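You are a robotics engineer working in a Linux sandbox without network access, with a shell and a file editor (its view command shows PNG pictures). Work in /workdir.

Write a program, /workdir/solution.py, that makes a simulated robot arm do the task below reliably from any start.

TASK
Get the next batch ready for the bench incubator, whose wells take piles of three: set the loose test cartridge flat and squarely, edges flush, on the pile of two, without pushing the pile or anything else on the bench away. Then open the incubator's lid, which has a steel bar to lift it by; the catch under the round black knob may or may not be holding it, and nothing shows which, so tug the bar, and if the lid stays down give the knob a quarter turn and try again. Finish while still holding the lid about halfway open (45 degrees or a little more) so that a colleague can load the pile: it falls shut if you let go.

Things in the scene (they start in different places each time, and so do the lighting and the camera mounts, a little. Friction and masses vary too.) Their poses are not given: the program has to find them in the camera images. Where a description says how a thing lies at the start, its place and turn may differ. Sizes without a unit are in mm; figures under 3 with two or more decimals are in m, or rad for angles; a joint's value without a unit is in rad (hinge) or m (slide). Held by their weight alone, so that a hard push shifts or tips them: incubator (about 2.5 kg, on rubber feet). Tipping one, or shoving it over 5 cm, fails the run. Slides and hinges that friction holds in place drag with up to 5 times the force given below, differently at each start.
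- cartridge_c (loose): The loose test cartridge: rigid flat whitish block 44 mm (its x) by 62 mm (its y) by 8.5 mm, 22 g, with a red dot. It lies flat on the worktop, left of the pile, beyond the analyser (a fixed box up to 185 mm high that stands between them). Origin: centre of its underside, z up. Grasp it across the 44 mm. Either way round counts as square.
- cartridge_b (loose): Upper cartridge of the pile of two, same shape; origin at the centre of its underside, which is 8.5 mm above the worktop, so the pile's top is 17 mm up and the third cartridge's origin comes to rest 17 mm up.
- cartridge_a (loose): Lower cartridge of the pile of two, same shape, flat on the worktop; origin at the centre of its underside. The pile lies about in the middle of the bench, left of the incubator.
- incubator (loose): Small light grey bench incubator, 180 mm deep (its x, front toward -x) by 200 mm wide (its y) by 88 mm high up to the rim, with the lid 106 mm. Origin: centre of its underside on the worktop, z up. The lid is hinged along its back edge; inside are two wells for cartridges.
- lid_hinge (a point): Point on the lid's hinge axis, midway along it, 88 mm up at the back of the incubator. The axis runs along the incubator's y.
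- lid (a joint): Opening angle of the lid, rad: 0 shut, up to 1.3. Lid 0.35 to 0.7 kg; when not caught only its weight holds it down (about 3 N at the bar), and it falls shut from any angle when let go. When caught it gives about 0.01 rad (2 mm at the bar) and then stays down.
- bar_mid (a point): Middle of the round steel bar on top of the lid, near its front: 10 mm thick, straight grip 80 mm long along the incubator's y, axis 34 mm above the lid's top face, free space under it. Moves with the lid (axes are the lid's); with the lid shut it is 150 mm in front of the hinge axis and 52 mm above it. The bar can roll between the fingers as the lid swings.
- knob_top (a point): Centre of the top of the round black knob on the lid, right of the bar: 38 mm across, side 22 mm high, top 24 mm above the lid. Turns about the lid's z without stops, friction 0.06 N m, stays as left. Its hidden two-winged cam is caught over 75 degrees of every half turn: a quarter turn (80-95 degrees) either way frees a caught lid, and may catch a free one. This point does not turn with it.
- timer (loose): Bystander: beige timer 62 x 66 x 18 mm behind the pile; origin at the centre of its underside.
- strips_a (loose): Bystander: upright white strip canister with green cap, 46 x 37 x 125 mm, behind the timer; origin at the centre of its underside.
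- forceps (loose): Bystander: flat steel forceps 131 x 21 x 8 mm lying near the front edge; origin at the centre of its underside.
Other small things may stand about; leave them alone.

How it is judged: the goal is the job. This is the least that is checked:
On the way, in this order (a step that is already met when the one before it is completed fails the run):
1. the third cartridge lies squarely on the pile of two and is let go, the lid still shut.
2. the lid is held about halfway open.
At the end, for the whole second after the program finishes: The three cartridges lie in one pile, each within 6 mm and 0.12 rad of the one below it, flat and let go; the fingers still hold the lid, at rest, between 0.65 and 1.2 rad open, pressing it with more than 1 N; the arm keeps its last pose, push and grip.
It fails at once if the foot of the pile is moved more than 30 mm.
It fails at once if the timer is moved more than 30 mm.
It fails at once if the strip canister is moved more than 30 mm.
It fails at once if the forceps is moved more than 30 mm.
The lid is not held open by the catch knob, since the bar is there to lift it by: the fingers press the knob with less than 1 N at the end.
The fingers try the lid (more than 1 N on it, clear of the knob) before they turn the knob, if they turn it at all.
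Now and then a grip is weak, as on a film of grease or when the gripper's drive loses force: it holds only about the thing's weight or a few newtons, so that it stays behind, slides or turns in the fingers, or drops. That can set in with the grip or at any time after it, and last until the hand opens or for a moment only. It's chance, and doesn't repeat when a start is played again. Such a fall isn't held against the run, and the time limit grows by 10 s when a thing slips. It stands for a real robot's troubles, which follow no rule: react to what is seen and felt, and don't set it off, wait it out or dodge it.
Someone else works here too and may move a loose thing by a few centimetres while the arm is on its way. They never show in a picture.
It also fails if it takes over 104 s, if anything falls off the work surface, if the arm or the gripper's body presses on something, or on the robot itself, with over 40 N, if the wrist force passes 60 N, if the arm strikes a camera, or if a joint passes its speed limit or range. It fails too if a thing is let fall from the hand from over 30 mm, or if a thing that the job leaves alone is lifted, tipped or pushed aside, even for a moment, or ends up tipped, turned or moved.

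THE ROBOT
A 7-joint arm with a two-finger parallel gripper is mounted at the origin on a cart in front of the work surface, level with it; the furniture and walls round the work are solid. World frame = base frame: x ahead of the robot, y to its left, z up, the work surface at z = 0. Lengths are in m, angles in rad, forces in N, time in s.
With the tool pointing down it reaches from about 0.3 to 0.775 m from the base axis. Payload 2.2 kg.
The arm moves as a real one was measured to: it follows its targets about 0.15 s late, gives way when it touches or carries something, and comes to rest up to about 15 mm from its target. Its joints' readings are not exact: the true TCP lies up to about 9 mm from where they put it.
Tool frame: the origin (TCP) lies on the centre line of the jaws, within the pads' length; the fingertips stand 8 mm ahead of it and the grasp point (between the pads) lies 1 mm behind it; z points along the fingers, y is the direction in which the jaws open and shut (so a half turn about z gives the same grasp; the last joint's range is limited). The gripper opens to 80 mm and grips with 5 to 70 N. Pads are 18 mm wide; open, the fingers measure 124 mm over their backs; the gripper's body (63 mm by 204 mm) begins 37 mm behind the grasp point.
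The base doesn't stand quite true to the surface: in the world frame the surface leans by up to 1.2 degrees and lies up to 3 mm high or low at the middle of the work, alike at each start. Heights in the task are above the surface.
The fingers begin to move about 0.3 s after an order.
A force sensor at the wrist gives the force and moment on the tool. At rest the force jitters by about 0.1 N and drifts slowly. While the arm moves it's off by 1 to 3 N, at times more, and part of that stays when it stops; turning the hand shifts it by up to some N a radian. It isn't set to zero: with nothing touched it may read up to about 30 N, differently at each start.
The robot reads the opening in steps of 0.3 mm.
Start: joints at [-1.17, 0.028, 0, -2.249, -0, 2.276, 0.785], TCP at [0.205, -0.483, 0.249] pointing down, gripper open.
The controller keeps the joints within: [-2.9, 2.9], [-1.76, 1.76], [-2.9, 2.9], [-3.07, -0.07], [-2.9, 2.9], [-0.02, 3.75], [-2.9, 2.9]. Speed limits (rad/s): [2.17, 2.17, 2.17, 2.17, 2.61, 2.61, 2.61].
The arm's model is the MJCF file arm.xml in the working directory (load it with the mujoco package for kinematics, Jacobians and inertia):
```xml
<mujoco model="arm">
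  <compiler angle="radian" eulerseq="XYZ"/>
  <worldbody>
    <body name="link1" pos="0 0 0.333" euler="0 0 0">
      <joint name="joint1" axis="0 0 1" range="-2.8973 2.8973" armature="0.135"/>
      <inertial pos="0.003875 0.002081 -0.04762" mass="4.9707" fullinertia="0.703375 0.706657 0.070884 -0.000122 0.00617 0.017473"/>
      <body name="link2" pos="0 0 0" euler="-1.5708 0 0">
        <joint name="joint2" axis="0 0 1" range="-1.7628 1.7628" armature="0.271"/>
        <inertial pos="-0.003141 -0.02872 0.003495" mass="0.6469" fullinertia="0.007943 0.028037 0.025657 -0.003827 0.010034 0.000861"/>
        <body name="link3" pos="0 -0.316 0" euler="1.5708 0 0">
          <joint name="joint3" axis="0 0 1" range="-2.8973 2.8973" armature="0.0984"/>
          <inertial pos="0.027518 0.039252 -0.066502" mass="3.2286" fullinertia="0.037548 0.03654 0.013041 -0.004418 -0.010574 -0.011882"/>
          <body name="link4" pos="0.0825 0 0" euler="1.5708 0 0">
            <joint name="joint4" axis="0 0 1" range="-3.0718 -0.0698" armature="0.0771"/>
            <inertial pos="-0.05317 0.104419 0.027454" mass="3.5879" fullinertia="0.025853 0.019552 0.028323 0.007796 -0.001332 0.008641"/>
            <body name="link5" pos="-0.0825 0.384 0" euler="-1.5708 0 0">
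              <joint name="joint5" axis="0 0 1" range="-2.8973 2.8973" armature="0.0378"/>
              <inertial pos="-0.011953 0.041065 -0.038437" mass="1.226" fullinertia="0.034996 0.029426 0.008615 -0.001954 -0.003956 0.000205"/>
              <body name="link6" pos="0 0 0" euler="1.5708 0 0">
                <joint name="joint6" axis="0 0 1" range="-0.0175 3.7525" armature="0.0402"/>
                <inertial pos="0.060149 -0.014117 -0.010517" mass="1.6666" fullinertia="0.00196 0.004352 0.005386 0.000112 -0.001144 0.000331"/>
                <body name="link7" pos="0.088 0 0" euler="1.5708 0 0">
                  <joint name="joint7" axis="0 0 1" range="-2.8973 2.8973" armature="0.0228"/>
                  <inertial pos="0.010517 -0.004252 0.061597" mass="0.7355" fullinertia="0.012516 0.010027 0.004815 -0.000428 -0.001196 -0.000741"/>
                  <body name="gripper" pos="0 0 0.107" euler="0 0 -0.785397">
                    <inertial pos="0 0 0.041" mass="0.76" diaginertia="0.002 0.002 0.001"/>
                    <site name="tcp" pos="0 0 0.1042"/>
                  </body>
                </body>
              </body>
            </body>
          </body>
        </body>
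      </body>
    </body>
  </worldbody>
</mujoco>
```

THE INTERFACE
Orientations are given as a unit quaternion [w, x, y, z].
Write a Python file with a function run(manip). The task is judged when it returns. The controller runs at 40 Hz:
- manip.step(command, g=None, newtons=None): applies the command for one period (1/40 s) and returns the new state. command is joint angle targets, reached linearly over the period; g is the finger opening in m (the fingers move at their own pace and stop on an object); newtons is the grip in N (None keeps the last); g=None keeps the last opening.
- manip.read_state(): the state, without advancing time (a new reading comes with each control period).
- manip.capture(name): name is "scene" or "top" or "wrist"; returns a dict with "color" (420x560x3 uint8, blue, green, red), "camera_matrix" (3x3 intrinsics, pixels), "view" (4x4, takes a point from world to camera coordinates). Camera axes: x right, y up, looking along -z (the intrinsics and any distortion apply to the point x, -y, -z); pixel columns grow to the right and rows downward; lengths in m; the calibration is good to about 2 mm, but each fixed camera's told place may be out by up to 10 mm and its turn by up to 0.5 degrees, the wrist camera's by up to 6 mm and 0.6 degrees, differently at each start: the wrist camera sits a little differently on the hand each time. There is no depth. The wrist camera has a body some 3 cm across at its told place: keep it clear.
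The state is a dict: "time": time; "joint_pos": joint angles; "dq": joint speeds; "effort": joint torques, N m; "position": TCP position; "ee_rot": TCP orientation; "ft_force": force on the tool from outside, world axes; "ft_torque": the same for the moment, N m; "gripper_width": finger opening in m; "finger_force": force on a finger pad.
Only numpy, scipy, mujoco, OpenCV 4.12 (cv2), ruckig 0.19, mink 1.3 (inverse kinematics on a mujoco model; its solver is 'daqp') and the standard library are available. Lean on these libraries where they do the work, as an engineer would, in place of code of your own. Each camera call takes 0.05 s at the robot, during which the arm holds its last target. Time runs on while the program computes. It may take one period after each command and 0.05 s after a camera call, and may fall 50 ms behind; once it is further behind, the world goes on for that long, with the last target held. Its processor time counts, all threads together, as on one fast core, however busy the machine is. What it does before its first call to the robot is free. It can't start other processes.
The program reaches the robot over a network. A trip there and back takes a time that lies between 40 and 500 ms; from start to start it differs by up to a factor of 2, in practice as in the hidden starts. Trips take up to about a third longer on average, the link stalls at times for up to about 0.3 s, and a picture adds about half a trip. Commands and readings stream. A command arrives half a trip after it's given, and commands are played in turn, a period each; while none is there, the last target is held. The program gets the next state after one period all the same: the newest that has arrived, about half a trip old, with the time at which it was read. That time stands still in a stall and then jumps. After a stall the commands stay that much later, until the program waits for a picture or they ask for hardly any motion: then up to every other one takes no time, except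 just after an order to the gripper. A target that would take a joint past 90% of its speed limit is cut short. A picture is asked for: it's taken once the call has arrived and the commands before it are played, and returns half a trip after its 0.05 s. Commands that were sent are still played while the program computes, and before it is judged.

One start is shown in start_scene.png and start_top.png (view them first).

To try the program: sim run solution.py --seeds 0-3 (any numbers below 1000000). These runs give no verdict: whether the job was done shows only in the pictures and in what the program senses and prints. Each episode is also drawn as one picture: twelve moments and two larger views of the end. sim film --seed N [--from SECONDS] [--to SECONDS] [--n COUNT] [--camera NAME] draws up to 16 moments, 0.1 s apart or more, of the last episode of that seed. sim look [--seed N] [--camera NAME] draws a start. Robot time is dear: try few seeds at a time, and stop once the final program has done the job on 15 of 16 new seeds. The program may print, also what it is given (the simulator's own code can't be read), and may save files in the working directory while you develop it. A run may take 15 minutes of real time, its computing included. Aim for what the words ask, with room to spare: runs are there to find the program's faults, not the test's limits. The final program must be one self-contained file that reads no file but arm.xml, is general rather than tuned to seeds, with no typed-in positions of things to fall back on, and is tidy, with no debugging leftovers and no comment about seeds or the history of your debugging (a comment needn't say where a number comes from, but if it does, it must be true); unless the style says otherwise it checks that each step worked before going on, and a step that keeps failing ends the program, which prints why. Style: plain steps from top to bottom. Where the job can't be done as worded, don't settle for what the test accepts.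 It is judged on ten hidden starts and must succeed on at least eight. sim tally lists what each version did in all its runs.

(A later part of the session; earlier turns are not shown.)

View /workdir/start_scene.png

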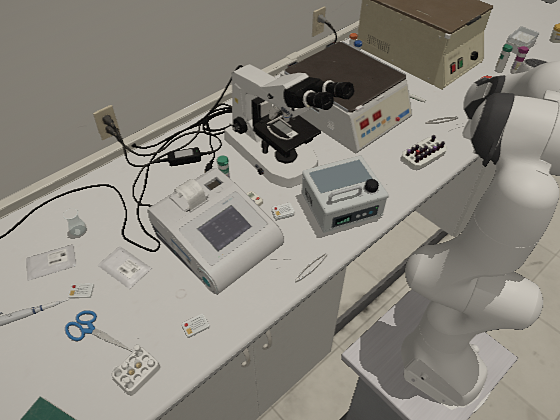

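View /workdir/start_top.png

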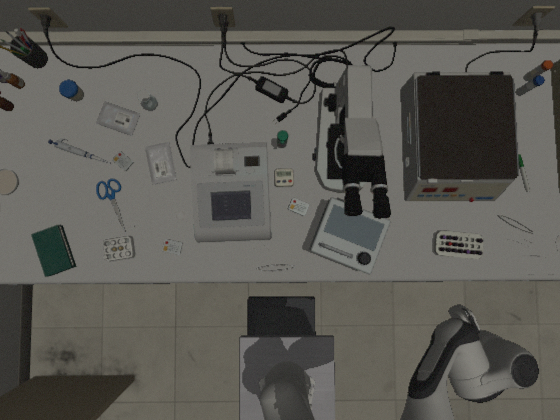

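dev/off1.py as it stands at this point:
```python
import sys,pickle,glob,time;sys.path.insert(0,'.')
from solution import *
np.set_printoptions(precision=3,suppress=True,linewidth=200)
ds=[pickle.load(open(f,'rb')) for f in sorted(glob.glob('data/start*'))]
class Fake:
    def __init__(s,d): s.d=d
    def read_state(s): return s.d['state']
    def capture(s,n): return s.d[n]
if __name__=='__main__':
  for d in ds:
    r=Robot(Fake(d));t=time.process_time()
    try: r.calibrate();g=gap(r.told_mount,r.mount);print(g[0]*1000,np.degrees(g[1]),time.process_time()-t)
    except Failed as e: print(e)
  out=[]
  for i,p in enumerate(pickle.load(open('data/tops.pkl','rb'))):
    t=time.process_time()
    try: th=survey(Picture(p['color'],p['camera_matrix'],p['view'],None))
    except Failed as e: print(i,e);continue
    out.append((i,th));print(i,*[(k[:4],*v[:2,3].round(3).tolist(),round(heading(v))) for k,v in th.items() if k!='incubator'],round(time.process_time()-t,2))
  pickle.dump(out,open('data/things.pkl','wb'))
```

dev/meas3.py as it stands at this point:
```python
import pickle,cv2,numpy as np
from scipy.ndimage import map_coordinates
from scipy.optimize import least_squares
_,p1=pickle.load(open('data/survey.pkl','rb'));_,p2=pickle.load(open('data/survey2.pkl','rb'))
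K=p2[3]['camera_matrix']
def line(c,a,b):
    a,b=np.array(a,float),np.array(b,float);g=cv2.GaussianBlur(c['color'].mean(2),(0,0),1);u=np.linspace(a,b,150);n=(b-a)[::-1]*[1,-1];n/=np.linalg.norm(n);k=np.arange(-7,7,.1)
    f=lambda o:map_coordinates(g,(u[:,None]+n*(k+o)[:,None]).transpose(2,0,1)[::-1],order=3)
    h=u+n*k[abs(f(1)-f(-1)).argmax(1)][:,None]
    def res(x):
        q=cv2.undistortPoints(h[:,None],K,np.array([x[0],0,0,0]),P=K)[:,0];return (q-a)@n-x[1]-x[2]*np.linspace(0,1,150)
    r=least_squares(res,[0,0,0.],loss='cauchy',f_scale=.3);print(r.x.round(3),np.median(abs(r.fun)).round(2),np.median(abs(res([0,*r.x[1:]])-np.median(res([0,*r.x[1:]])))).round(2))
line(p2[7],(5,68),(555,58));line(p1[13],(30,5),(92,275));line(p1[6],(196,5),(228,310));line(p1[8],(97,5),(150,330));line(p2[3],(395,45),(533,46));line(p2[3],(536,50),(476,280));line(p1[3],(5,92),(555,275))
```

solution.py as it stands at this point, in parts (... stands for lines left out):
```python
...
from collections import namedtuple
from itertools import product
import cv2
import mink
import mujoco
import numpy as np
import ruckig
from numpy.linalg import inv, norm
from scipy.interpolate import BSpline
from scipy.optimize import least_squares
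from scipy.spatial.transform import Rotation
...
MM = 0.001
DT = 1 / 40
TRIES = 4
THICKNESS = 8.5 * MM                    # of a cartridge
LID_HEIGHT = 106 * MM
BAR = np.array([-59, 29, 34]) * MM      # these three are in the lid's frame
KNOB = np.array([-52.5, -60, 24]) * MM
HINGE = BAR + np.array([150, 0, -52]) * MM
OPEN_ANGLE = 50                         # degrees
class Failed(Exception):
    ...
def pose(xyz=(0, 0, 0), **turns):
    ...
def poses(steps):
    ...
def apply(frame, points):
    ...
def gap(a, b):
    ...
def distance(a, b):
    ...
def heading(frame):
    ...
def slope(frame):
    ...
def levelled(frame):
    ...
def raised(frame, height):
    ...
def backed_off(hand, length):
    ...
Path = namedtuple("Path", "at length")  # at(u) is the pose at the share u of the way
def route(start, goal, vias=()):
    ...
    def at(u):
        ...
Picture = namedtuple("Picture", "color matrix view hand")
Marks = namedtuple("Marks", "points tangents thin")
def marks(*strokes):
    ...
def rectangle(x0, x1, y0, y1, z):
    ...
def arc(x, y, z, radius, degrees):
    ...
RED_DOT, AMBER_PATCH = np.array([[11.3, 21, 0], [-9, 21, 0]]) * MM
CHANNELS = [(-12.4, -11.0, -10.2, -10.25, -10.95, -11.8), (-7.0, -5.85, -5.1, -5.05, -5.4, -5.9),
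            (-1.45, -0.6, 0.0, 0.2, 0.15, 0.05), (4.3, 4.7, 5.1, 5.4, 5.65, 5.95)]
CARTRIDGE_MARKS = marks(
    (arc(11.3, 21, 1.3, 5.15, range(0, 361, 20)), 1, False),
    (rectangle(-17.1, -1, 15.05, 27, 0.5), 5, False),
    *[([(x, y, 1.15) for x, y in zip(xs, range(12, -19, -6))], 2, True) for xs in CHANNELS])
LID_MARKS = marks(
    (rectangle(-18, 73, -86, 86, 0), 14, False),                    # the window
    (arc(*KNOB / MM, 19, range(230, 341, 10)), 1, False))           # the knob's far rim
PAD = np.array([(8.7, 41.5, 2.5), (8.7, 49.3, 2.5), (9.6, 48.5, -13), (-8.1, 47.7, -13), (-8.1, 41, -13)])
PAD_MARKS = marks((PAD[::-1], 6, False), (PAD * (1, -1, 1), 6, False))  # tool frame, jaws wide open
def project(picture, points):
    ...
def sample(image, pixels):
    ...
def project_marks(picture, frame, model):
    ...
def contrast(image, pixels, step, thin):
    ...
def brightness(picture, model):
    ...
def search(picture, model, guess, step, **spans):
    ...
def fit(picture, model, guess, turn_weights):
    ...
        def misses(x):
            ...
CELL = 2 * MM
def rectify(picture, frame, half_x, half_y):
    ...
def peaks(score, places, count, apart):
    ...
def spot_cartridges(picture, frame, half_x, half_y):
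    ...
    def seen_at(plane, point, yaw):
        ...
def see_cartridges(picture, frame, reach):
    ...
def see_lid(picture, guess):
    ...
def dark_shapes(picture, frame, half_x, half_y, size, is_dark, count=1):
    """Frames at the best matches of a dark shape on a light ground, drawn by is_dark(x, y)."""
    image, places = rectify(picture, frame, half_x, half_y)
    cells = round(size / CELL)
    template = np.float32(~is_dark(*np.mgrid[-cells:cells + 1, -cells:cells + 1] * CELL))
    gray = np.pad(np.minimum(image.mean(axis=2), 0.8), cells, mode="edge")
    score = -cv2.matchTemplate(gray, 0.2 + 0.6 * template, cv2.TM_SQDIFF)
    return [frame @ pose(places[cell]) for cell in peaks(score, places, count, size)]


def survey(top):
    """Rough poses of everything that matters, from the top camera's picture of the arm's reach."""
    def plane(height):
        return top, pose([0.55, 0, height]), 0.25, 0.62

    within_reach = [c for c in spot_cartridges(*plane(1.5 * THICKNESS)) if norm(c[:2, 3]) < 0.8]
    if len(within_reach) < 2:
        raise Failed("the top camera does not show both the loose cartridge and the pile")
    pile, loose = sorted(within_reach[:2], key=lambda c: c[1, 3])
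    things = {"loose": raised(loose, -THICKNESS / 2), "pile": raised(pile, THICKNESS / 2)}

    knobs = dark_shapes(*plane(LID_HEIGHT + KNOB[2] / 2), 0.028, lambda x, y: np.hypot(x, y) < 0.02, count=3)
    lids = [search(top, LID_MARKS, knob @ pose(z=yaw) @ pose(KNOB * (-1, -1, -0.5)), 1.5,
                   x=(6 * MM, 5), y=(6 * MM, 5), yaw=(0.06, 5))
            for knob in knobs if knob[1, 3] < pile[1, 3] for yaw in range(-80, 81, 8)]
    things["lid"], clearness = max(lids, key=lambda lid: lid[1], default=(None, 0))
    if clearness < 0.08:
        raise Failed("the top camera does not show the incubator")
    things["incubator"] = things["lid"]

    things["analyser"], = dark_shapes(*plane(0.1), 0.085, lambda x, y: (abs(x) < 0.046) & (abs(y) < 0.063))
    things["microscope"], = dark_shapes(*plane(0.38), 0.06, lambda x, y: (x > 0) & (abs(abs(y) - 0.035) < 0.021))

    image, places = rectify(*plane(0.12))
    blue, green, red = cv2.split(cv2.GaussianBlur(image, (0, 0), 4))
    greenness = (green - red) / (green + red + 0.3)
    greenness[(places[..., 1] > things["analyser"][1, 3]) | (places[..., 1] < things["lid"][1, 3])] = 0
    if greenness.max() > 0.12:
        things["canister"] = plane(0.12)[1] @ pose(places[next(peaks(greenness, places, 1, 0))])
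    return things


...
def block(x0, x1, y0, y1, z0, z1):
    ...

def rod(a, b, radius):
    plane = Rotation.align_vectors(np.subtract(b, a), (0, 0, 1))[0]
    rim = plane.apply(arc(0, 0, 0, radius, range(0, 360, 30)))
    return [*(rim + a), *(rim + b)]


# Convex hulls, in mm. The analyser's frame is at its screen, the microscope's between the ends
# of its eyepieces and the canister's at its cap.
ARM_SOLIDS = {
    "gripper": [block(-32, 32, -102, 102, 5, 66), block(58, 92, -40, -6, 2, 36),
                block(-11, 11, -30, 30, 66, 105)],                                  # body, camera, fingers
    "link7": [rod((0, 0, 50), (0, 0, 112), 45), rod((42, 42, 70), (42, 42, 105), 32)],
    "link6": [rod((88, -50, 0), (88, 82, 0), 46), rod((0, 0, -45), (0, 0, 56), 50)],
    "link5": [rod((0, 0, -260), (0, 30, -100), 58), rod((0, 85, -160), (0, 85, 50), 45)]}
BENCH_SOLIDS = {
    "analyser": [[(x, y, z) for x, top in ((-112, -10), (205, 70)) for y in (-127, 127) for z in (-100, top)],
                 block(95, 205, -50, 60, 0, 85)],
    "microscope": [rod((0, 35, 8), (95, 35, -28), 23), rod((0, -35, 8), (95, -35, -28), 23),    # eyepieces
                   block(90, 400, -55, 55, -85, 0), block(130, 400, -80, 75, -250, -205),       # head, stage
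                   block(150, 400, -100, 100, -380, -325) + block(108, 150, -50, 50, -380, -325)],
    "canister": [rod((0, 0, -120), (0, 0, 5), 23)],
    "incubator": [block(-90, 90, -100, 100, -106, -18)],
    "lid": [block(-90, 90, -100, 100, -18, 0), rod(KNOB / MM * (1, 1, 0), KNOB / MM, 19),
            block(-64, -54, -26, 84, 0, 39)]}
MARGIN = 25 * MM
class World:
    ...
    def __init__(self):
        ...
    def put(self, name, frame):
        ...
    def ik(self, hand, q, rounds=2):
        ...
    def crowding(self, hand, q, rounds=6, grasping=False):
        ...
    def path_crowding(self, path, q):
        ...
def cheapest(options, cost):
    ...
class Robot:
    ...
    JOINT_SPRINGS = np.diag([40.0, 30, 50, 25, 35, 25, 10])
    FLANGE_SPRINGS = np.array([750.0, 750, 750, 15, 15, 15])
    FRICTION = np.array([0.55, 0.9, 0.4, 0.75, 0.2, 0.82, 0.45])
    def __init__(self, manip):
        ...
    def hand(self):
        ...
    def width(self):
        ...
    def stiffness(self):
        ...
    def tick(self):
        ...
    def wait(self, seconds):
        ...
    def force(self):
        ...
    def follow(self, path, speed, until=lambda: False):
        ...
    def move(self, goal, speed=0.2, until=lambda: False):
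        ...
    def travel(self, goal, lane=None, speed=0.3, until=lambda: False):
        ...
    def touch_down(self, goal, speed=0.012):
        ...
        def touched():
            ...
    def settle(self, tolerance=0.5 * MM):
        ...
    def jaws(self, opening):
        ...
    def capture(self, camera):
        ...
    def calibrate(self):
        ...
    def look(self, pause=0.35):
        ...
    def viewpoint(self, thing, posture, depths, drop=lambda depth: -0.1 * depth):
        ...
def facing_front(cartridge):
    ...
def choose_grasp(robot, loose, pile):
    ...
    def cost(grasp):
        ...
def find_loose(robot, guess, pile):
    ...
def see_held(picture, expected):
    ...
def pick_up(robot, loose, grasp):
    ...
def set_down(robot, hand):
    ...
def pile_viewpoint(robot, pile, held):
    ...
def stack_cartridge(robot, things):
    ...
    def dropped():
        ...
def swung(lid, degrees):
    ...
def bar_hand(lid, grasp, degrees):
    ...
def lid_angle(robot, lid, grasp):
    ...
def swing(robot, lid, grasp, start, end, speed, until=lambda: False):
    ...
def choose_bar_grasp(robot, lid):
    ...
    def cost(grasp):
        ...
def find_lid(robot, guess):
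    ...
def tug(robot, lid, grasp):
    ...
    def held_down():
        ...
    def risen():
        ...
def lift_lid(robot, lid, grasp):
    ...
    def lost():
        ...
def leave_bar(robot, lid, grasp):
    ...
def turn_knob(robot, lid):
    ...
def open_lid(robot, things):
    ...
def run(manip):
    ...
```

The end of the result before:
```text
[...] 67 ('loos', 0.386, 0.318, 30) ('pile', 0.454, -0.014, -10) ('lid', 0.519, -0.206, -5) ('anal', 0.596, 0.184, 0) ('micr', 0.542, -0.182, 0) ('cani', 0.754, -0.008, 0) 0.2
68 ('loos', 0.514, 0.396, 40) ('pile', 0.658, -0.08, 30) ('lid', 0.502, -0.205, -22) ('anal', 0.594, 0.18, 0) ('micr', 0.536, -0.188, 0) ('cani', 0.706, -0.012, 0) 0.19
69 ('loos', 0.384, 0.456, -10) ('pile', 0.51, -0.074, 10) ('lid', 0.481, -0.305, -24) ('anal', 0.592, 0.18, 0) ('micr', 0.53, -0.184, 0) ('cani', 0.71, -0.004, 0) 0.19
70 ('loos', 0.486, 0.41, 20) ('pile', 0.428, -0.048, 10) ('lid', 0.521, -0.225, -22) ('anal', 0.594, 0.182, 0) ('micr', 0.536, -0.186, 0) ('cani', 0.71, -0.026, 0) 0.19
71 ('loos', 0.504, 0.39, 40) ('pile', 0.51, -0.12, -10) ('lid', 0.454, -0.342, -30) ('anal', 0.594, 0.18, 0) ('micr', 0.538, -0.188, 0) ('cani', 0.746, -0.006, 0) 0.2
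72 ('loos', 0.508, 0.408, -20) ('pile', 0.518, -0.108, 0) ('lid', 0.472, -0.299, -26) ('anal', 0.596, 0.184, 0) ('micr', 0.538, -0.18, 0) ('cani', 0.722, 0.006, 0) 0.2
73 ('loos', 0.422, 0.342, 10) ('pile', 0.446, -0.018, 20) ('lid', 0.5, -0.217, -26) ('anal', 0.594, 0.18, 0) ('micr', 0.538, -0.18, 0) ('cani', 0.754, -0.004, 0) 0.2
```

```bash
cd /workdir; python3 - <<'E'
s=open('solution.py').read()
s=s.replace('''    gray = np.pad(np.minimum(image.mean(axis=2), 0.8), cells, mode="edge")
    score = -cv2.matchTemplate(gray, 0.2 + 0.6 * template, cv2.TM_SQDIFF)
''','''    score = cv2.matchTemplate(np.pad(image.mean(axis=2), cells, mode="edge"), template, cv2.TM_CCOEFF_NORMED)
''')
s=s.replace('''    things["analyser"], = dark_shapes(*plane(0.1), 0.085, lambda x, y: (abs(x) < 0.046) & (abs(y) < 0.063))
''','''    between = pose((loose[:3, 3] + pile[:3, 3]) / 2 * (0, 1, 0) + (0.55, 0, 0.1)), 0.25, (loose - pile)[1, 3] / 2
    things["analyser"], = dark_shapes(top, *between, 0.085, lambda x, y: (abs(x) < 0.046) & (abs(y) < 0.063))
''')
s=s.replace("lambda x, y: np.hypot(x, y) < 0.02, count=3)","lambda x, y: np.hypot(x, y) < 0.02, count=5)")
open('solution.py','w').write(s)
E
cp data/things.pkl data/things0.pkl; python3 dev/off1.py | grep -v "^\[" | grep -v "^[0-9]* (" ; cat > dev/off2.py <<'E'
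import sys;sys.path.insert(0,'dev')
from off1 import *
T=pickle.load(open('data/things.pkl','rb'));T0=dict(pickle.load(open('data/things0.pkl','rb')))
for k in ('analyser','microscope'): a=np.array([t[k][:2,3] for i,t in T]);print(k,a.min(0),a.max(0))
print(max(distance(t['lid'],T0[i]['lid']) for i,t in T),[i for i,t in T if 'canister' not in t])
_,p2=pickle.load(open('data/survey2.pkl','rb'));w=World();th=T[0][1];ims=[]
for j in (0,6,18,17):
    c=p2[j];P=Picture(c['color'],c['camera_matrix'],c['view'],None);im=cv2.resize(cv2.convertScaleAbs(c['color'],alpha=1.15),None,fx=1.6,fy=1.6)
    w.config.update(c['state']['joint_pos'])
    for n,hs in (BENCH_SOLIDS|(ARM_SOLIDS if j!=17 else {})).items():
        if n in th: F=th[n]
        else: b=w.config.data.body(n);F=pose(b.xpos);F[:3,:3]=b.xmat.reshape(3,3)
        if j==17 and n not in('microscope','lid'): continue
        for h in hs: cv2.polylines(im,[cv2.convexHull(((project(P,apply(F,np.array(h)*MM))+.5)*1.6).astype('i4'))],True,(0,0,255) if n in th else (255,0,0))
    ims.append(im)
cv2.imwrite('a.png',np.vstack([np.hstack(ims[:2]),np.hstack(ims[2:])]))
r=Robot(Fake(ds[0]));r.calibrate();w=r.world
def worst(h,g=False):
    q,c=w.crowding(h,r.q,12,grasping=g);l=[(round(c.dist*1000),w.model.geom(c.geom[0]).name[::3]+w.model.geom(c.geom[0]).name[-1],w.model.geom(c.geom[1]).name[:4]+w.model.geom(c.geom[1]).name[-1]) for c in w.config.data.contact if not(g and set(c.geom)==w.grasp_pair)]
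    e=norm(w.tcp_task.compute_error(w.config))
    return (min(l) if l and min(l)[0]<14 else '') if e<.002 else ('IK',round(e,3))
for i,th in T:
    for n in BENCH_SOLIDS: w.put(n,th.get(n,pose([0,0,-5])))
    t=time.process_time();lo,pi=facing_front(th['loose']),facing_front(th['pile']);g=choose_grasp(r,lo,pi);v=pile_viewpoint(r,pi,inv(g));b=choose_bar_grasp(r,th['lid']);t=time.process_time()-t
    o=[worst(lo@g),worst(raised(pi@g,THICKNESS)),worst(raised(pi@g,.033)),worst(v),worst(th['lid']@b,True),worst(th['lid']@pose(KNOB+(0,0,.03),z=100,x=180))]
    w.put('lid',swung(th['lid'],50));o.append(worst(bar_hand(th['lid'],b,50),True))
    print(i,'lean',round(np.degrees(np.arcsin(g[2,0]))),'shift',round(g[1,3]*1000),'view',((v-pi)[:3,3]*1000).round(),'bar',np.degrees(np.arcsin(b[:2,2])).round(),round(t,2),o)
E
python3 dev/off2.py
```

View /workdir/a.png

```text
analyser [0.574 0.17 ] [0.598 0.19 ]
microscope [ 0.52  -0.196] [ 0.546 -0.174]
0.0010000000000000009 [2, 10]
0 lean 0 shift -15 view [ 25. -68.  70.] bar [20. -0.] 0.16 ['', '', '', '', '', '', (-36, 'lk1', 'micr1')]
1 lean 0 shift -15 view [ 35. -57.  89.] bar [ -0. -38.] 0.19 ['', (-11, 'gpr0', 'anal0'), (-11, 'gpr0', 'anal0'), '', (11, 'gpr0', 'lid22'), '', (-18, 'gpr0', 'micr2')]
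2 lean 0 shift 15 view [ -2. -32.  61.] bar [ 34. -15.] 0.2 ['', (-11, 'gpr1', 'anal0'), (2, 'gpr1', 'anal0'), '', (12, 'gpr2', 'lid00'), '', (-24, 'gpr0', 'micr1')]
3 lean 0 shift 15 view [ 18. -22.  63.] bar [10. -0.] 0.2 ['', '', '', '', '', '', (6, 'gpr2', 'lid00')]
4 lean 0 shift 15 view [ -7. -31.  61.] bar [20. -0.] 0.2 ['', '', '', '', '', '', (-18, 'lk0', 'micr1')]
5 lean 0 shift 0 view [ 25. -27. 109.] bar [28. -0.] 0.19 ['', (3, 'gpr1', 'anal0'), '', '', '', '', (-37, 'lk1', 'micr1')]
6 lean 0 shift 15 view [ 25. -15.  63.] bar [ 27. -38.] 0.19 [('IK', np.float64(0.016)), (10, 'gpr1', 'anal0'), '', '', (9, 'gpr0', 'lid22'), '', (-30, 'gpr0', 'micr2')]
7 lean 0 shift 0 view [-47. -24. 101.] bar [ 30. -28.] 0.23 ['', ('IK', np.float64(0.094)), ('IK', np.float64(0.104)), (-6, 'lk1', 'micr0'), (11, 'gpr2', 'lid00'), '', (-36, 'gpr0', 'micr2')]
8 lean 0 shift 15 view [ 25.   5. 100.] bar [ 27. -38.] 0.19 ['', (-39, 'gpr0', 'anal0'), (-16, 'gpr0', 'anal0'), '', (9, 'gpr0', 'lid22'), '', (-42, 'gpr0', 'micr2')]
9 lean 0 shift -8 view [ 25. -39.  79.] bar [ -0. -38.] 0.19 ['', (-7, 'gpr1', 'anal0'), '', '', (11, 'gpr0', 'lid22'), '', (0, 'gpr0', 'micr0')]
10 lean 0 shift 15 view [-27. -30.  52.] bar [20. -0.] 0.2 [('IK', np.float64(0.003)), '', '', '', '', '', (-1, 'lk1', 'micr1')]
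11 lean 0 shift 8 view [ 14. -22.  82.] bar [20. -0.] 0.19 ['', '', '', '', '', '', (-7, 'lk1', 'micr1')]
12 lean -10 shift -15 view [-22. -50.  80.] bar [28. -0.] 0.19 [(-14, 'gpr0', 'anal0'), (-19, 'gpr1', 'anal0'), (-4, 'gpr1', 'anal0'), '', '', '', (-8, 'gpr0', 'micr1')]
13 lean 0 shift -15 view [-30. -54.  92.] bar [ 34. -15.] 0.2 ['', (-2, 'gpr1', 'anal0'), (7, 'gpr1', 'anal0'), '', (12, 'gpr2', 'lid00'), '', (-25, 'gpr0', 'micr1')]
14 lean 0 shift 15 view [ 25.  18. 135.] bar [20. -0.] 0.2 ['', (-8, 'gpr1', 'anal0'), (5, 'gpr1', 'anal0'), '', '', '', (-26, 'lk0', 'micr1')]
15 lean 0 shift 0 view [ 13. -37.  73.] bar [ 34. -15.] 0.13 ['', '', '', '', (12, 'gpr2', 'lid00'), '', (-18, 'gpr0', 'micr1')]
16 lean 0 shift 15 view [ 20. -16. 100.] bar [20. -0.] 0.19 ['', '', '', '', '', '', (4, 'gpr2', 'lid00')]
17 lean -20 shift 15 view [  0.  63. 124.] bar [20. -0.] 0.21 ['', (-21, 'gpr2', 'micr4'), (-21, 'gpr0', 'micr3'), '', ('IK', np.float64(0.005)), '', (-6, 'lk1', 'micr1')]
18 lean 0 shift 15 view [ 25. -15.  63.] bar [10. -0.] 0.19 ['', '', '', '', '', '', (6, 'gpr2', 'lid00')]
19 lean -10 shift 0 view [ 25.  16. 144.] bar [ 30. -28.] 0.2 ['', (-17, 'gpr1', 'anal0'), (-10, 'gpr1', 'anal0'), '', (11, 'gpr2', 'lid00'), '', (-19, 'gpr0', 'micr0')]
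20 lean -10 shift 8 view [ 36.  58. 125.] bar [20. -0.] 0.2 ['', (3, 'gpr1', 'anal0'), (7, 'gpr1', 'anal0'), '', '', '', (4, 'gpr2', 'lid00')]
21 lean 0 shift 15 view [28. -5. 63.] bar [20. -0.] 0.19 [('IK', np.float64(0.012)), '', '', '', '', '', (4, 'gpr2', 'lid00')]
22 lean -20 shift 15 view [ 14.  65. 122.] bar [20. -0.] 0.2 [(13, 'gpr0', 'anal0'), (-3, 'gpr0', 'micr3'), (-7, 'gpr0', 'micr3'), '', '', '', (4, 'gpr2', 'lid00')]
23 lean 0 shift 15 view [ 25. -31.  57.] bar [20. -0.] 0.19 ['', '', '', '', '', '', (4, 'gpr2', 'lid00')]
24 lean 0 shift 15 view [ 27. -10.  63.] bar [ 27. -38.] 0.2 ['', (7, 'gpr1', 'anal0'), '', '', (9, 'gpr0', 'lid22'), '', (-34, 'gpr0', 'micr2')]
25 lean 0 shift 15 view [ 34. -20.  57.] bar [ 27. -38.] 0.19 [('IK', np.float64(0.005)), (0, 'gpr0', 'anal0'), (0, 'gpr0', 'anal0'), '', (9, 'gpr0', 'lid22'), '', (-20, 'lk1', 'micr0')]
26 lean 0 shift -15 view [ 16. -51.  85.] bar [20. -0.] 0.19 ['', (3, 'gpr1', 'anal0'), '', '', '', '', (4, 'gpr2', 'lid00')]
27 lean -20 shift -15 view [  3. -43.  86.] bar [20. -0.] 0.18 ['', (11, 'gpr1', 'anal0'), '', '', ('IK', np.float64(0.005)), '', (-5, 'gpr0', 'micr1')]
28 lean 0 shift 15 view [ 22. -19.  63.] bar [ 0. -0.] 0.18 ['', (10, 'gpr1', 'anal0'), '', '', '', '', (9, 'gpr2', 'lid00')]
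29 lean 0 shift 0 view [ 16. -52.  63.] bar [ -0. -38.] 0.13 ['', '', '', '', (11, 'gpr0', 'lid22'), '', (-25, 'gpr0', 'micr2')]
30 lean -10 shift 0 view [ 11. -42.  70.] bar [ 0. -0.] 0.14 ['', '', '', '', '', '', (9, 'gpr2', 'lid00')]
31 lean 0 shift 8 view [ 31. -34.  60.] bar [10. -0.] 0.19 ['', '', '', '', '', '', (6, 'gpr2', 'lid00')]
32 lean 0 shift 0 view [ 30. -26.  73.] bar [ 0. -0.] 0.19 ['', '', '', '', '', '', (9, 'gpr2', 'lid00')]
33 lean 20 shift -15 view [-35. -64.  66.] bar [ 0. -0.] 0.19 ['', '', '', '', '', '', (9, 'gpr2', 'lid00')]
34 lean -10 shift -8 view [ 20. -28.  84.] bar [20. -0.] 0.19 ['', (12, 'gpr1', 'anal0'), '', '', '', '', (-14, 'lk1', 'micr1')]
35 lean 0 shift 15 view [ 25. -20.  74.] bar [35. -0.] 0.19 ['', '', '', '', '', '', (-13, 'gpr0', 'micr1')]
36 lean 0 shift 0 view [ 23. -15. 145.] bar [20. -0.] 0.2 ['', (-20, 'gpr0', 'cani0'), (-20, 'gpr0', 'cani0'), '', '', '', (1, 'lk0', 'micr1')]
37 lean -10 shift -8 view [ 18. -38.  92.] bar [ 0. -0.] 0.14 ['', '', '', '', '', '', (9, 'gpr2', 'lid00')]
38 lean -10 shift 15 view [  9. -20.  66.] bar [ 27. -38.] 0.19 ['', (-30, 'gpr0', 'anal0'), (-13, 'gpr0', 'anal0'), '', (9, 'gpr0', 'lid22'), '', (-35, 'gpr0', 'micr2')]
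39 lean -20 shift 15 view [27. -1. 65.] bar [10. -0.] 0.19 [(-13, 'gpr0', 'anal0'), '', '', '', '', '', (6, 'gpr2', 'lid00')]
40 lean -10 shift 15 view [26.  2. 77.] bar [20. -0.] 0.16 ['', '', '', '', '', '', (-5, 'lk1', 'micr1')]
41 lean 0 shift -15 view [ 18. -44.  88.] bar [20. -0.] 0.19 ['', '', '', '', '', '', (4, 'gpr2', 'lid00')]
42 lean -20 shift 15 view [ 14.  65. 122.] bar [28. -0.] 0.2 ['', '', '', '', '', '', (3, 'gpr2', 'lid00')]
43 lean 0 shift 15 view [ 25.  -4. 100.] bar [ -0. -38.] 0.19 ['', (-36, 'gpr0', 'anal0'), (-13, 'gpr0', 'anal0'), '', (11, 'gpr0', 'lid22'), '', (-15, 'gpr0', 'micr2')]
44 lean 0 shift -15 view [ 16. -51.  85.] bar [ 27. -38.] 0.19 ['', (-3, 'gpr1', 'anal0'), '', '', (9, 'gpr0', 'lid22'), '', (-40, 'gpr0', 'micr2')]
45 lean 0 shift 0 view [ 25. -30.  73.] bar [20. -0.] 0.13 ['', '', '', '', '', '', (-15, 'lk0', 'micr1')]
46 lean -10 shift 8 view [27. -1. 70.] bar [20. -0.] 0.14 ['', '', '', '', '', '', (0, 'lk1', 'micr1')]
47 lean 0 shift 15 view [ 27. -10.  63.] bar [ 0. -0.] 0.18 ['', '', '', '', '', '', (9, 'gpr2', 'lid00')]
48 lean -10 shift -15 view [-15. -75.  77.] bar [10. -0.] 0.2 [(1, 'gpr0', 'anal0'), ('IK', np.float64(0.003)), ('IK', np.float64(0.002)), '', '', '', (6, 'gpr2', 'lid00')]
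49 lean 0 shift 0 view [ 25. -30.  73.] bar [ 27. -38.] 0.13 ['', '', '', '', (9, 'gpr0', 'lid22'), '', (-23, 'gpr0', 'micr0')]
50 lean 0 shift 15 view [  1.  53. 128.] bar [10. -0.] 0.2 ['', (-38, 'lk1', 'micr3'), (-20, 'gpr0', 'micr3'), '', '', '', (6, 'gpr2', 'lid00')]
51 lean -10 shift 0 view [ 20. -28.  87.] bar [ 30. -28.] 0.14 ['', '', '', '', (11, 'gpr2', 'lid00'), '', (-18, 'gpr0', 'micr0')]
52 lean -20 shift -15 view [ -0. -35.  89.] bar [20. -0.] 0.19 [(-1, 'gpr0', 'anal0'), (13, 'gpr0', 'micr4'), '', '', '', '', (4, 'gpr2', 'lid00')]
53 lean 0 shift -8 view [-47. -26. 110.] bar [28. -0.] 0.21 ['', (4, 'gpr0', 'micr3'), (-7, 'gpr0', 'micr3'), '', '', '', (3, 'gpr2', 'lid00')]
54 lean 0 shift 0 view [ 20. -31. 109.] bar [ 34. -15.] 0.13 ['', '', '', '', (12, 'gpr2', 'lid00'), '', (-14, 'gpr0', 'micr0')]
55 lean -10 shift 8 view [  8. -36.  66.] bar [28. -0.] 0.18 [(1, 'gpr0', 'anal0'), (7, 'gpr1', 'anal0'), '', '', '', '', (3, 'gpr2', 'lid00')]
56 lean 0 shift -15 view [ -0. -72.  70.] bar [20. -0.] 0.18 ['', (12, 'gpr1', 'anal0'), '', '', '', '', (-6, 'gpr0', 'micr1')]
57 lean 0 shift 15 view [ 17. -27.  74.] bar [ -0. -38.] 0.19 ['', (-7, 'gpr1', 'anal0'), (4, 'gpr0', 'anal0'), '', (11, 'gpr0', 'lid22'), '', (-29, 'gpr0', 'micr2')]
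58 lean 0 shift -8 view [ -9. -72.  51.] bar [10. -0.] 0.21 [(-40, 'gpr0', 'anal0'), ('IK', np.float64(0.004)), ('IK', np.float64(0.017)), '', '', '', (6, 'gpr2', 'lid00')]
59 lean -20 shift -8 view [-18. -26.  80.] bar [20. -0.] 0.18 [(-16, 'gpr0', 'anal0'), (2, 'gpr1', 'anal0'), (7, 'gpr1', 'anal0'), '', '', '', (4, 'gpr2', 'lid00')]
60 lean -10 shift 0 view [ 31. -31.  70.] bar [20. -0.] 0.13 ['', '', '', '', '', '', (-26, 'lk1', 'micr1')]
61 lean 0 shift 15 view [  5. -16.  67.] bar [10. -0.] 0.19 ['', (11, 'gpr0', 'micr4'), '', '', '', '', (6, 'gpr2', 'lid00')]
62 lean 0 shift 15 view [  4. -32.  61.] bar [10. -0.] 0.18 ['', (-41, 'gpr0', 'anal0'), (-20, 'gpr0', 'anal0'), '', '', '', (6, 'gpr2', 'lid00')]
63 lean -20 shift 15 view [ 14.  65. 122.] bar [ 0. -0.] 0.18 ['', (3, 'gpr0', 'micr3'), (1, 'gpr0', 'micr3'), '', '', '', (9, 'gpr2', 'lid00')]
64 lean 0 shift 15 view [ -4. -16.  67.] bar [10. -0.] 0.2 ['', (10, 'gpr0', 'micr4'), (1, 'lk0', 'micr0'), '', '', '', (6, 'gpr2', 'lid00')]
65 lean 0 shift -15 view [-51. -29. 152.] bar [ 0. -0.] 0.21 [(6, 'gpr0', 'anal0'), ('IK', np.float64(0.101)), ('IK', np.float64(0.111)), '', '', '', (9, 'gpr2', 'lid00')]
66 lean -10 shift -15 view [ 12. -37.  91.] bar [20. -0.] 0.17 ['', '', '', '', ('IK', np.float64(0.003)), '', (-15, 'lk1', 'micr1')]
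67 lean 0 shift 15 view [ 21. -24.  74.] bar [ -0. -38.] 0.18 [('IK', np.float64(0.003)), '', '', '', (11, 'gpr0', 'lid22'), '', (-29, 'gpr0', 'micr2')]
68 lean -10 shift 15 view [-102.  -19.   96.] bar [ 30. -28.] 0.21 ['', ('IK', np.float64(0.124)), ('IK', np.float64(0.133)), (-47, 'gpr0', 'lid22'), (11, 'gpr2', 'lid00'), '', (-26, 'gpr0', 'micr0')]
69 lean 0 shift 0 view [ 10. -29.  77.] bar [20. -0.] 0.13 ['', '', '', '', '', '', (4, 'gpr2', 'lid00')]
70 lean 0 shift 0 view [ 29. -22. 109.] bar [28. -0.] 0.13 ['', '', '', '', '', '', (-39, 'lk1', 'micr1')]
71 lean 0 shift 15 view [  4. -32.  61.] bar [ 0. -0.] 0.19 ['', '', '', '', '', '', (9, 'gpr2', 'lid00')]
72 lean -10 shift 0 view [ 25. -17.  77.] bar [10. -0.] 0.14 ['', '', '', '', '', '', (6, 'gpr2', 'lid00')]
73 lean -10 shift -15 view [ 34. -20. 124.] bar [ 34. -15.] 0.19 [(5, 'gpr0', 'anal0'), (7, 'gpr0', 'anal0'), (11, 'gpr0', 'anal0'), '', (12, 'gpr2', 'lid00'), '', (-25, 'lk1', 'micr0')]
```

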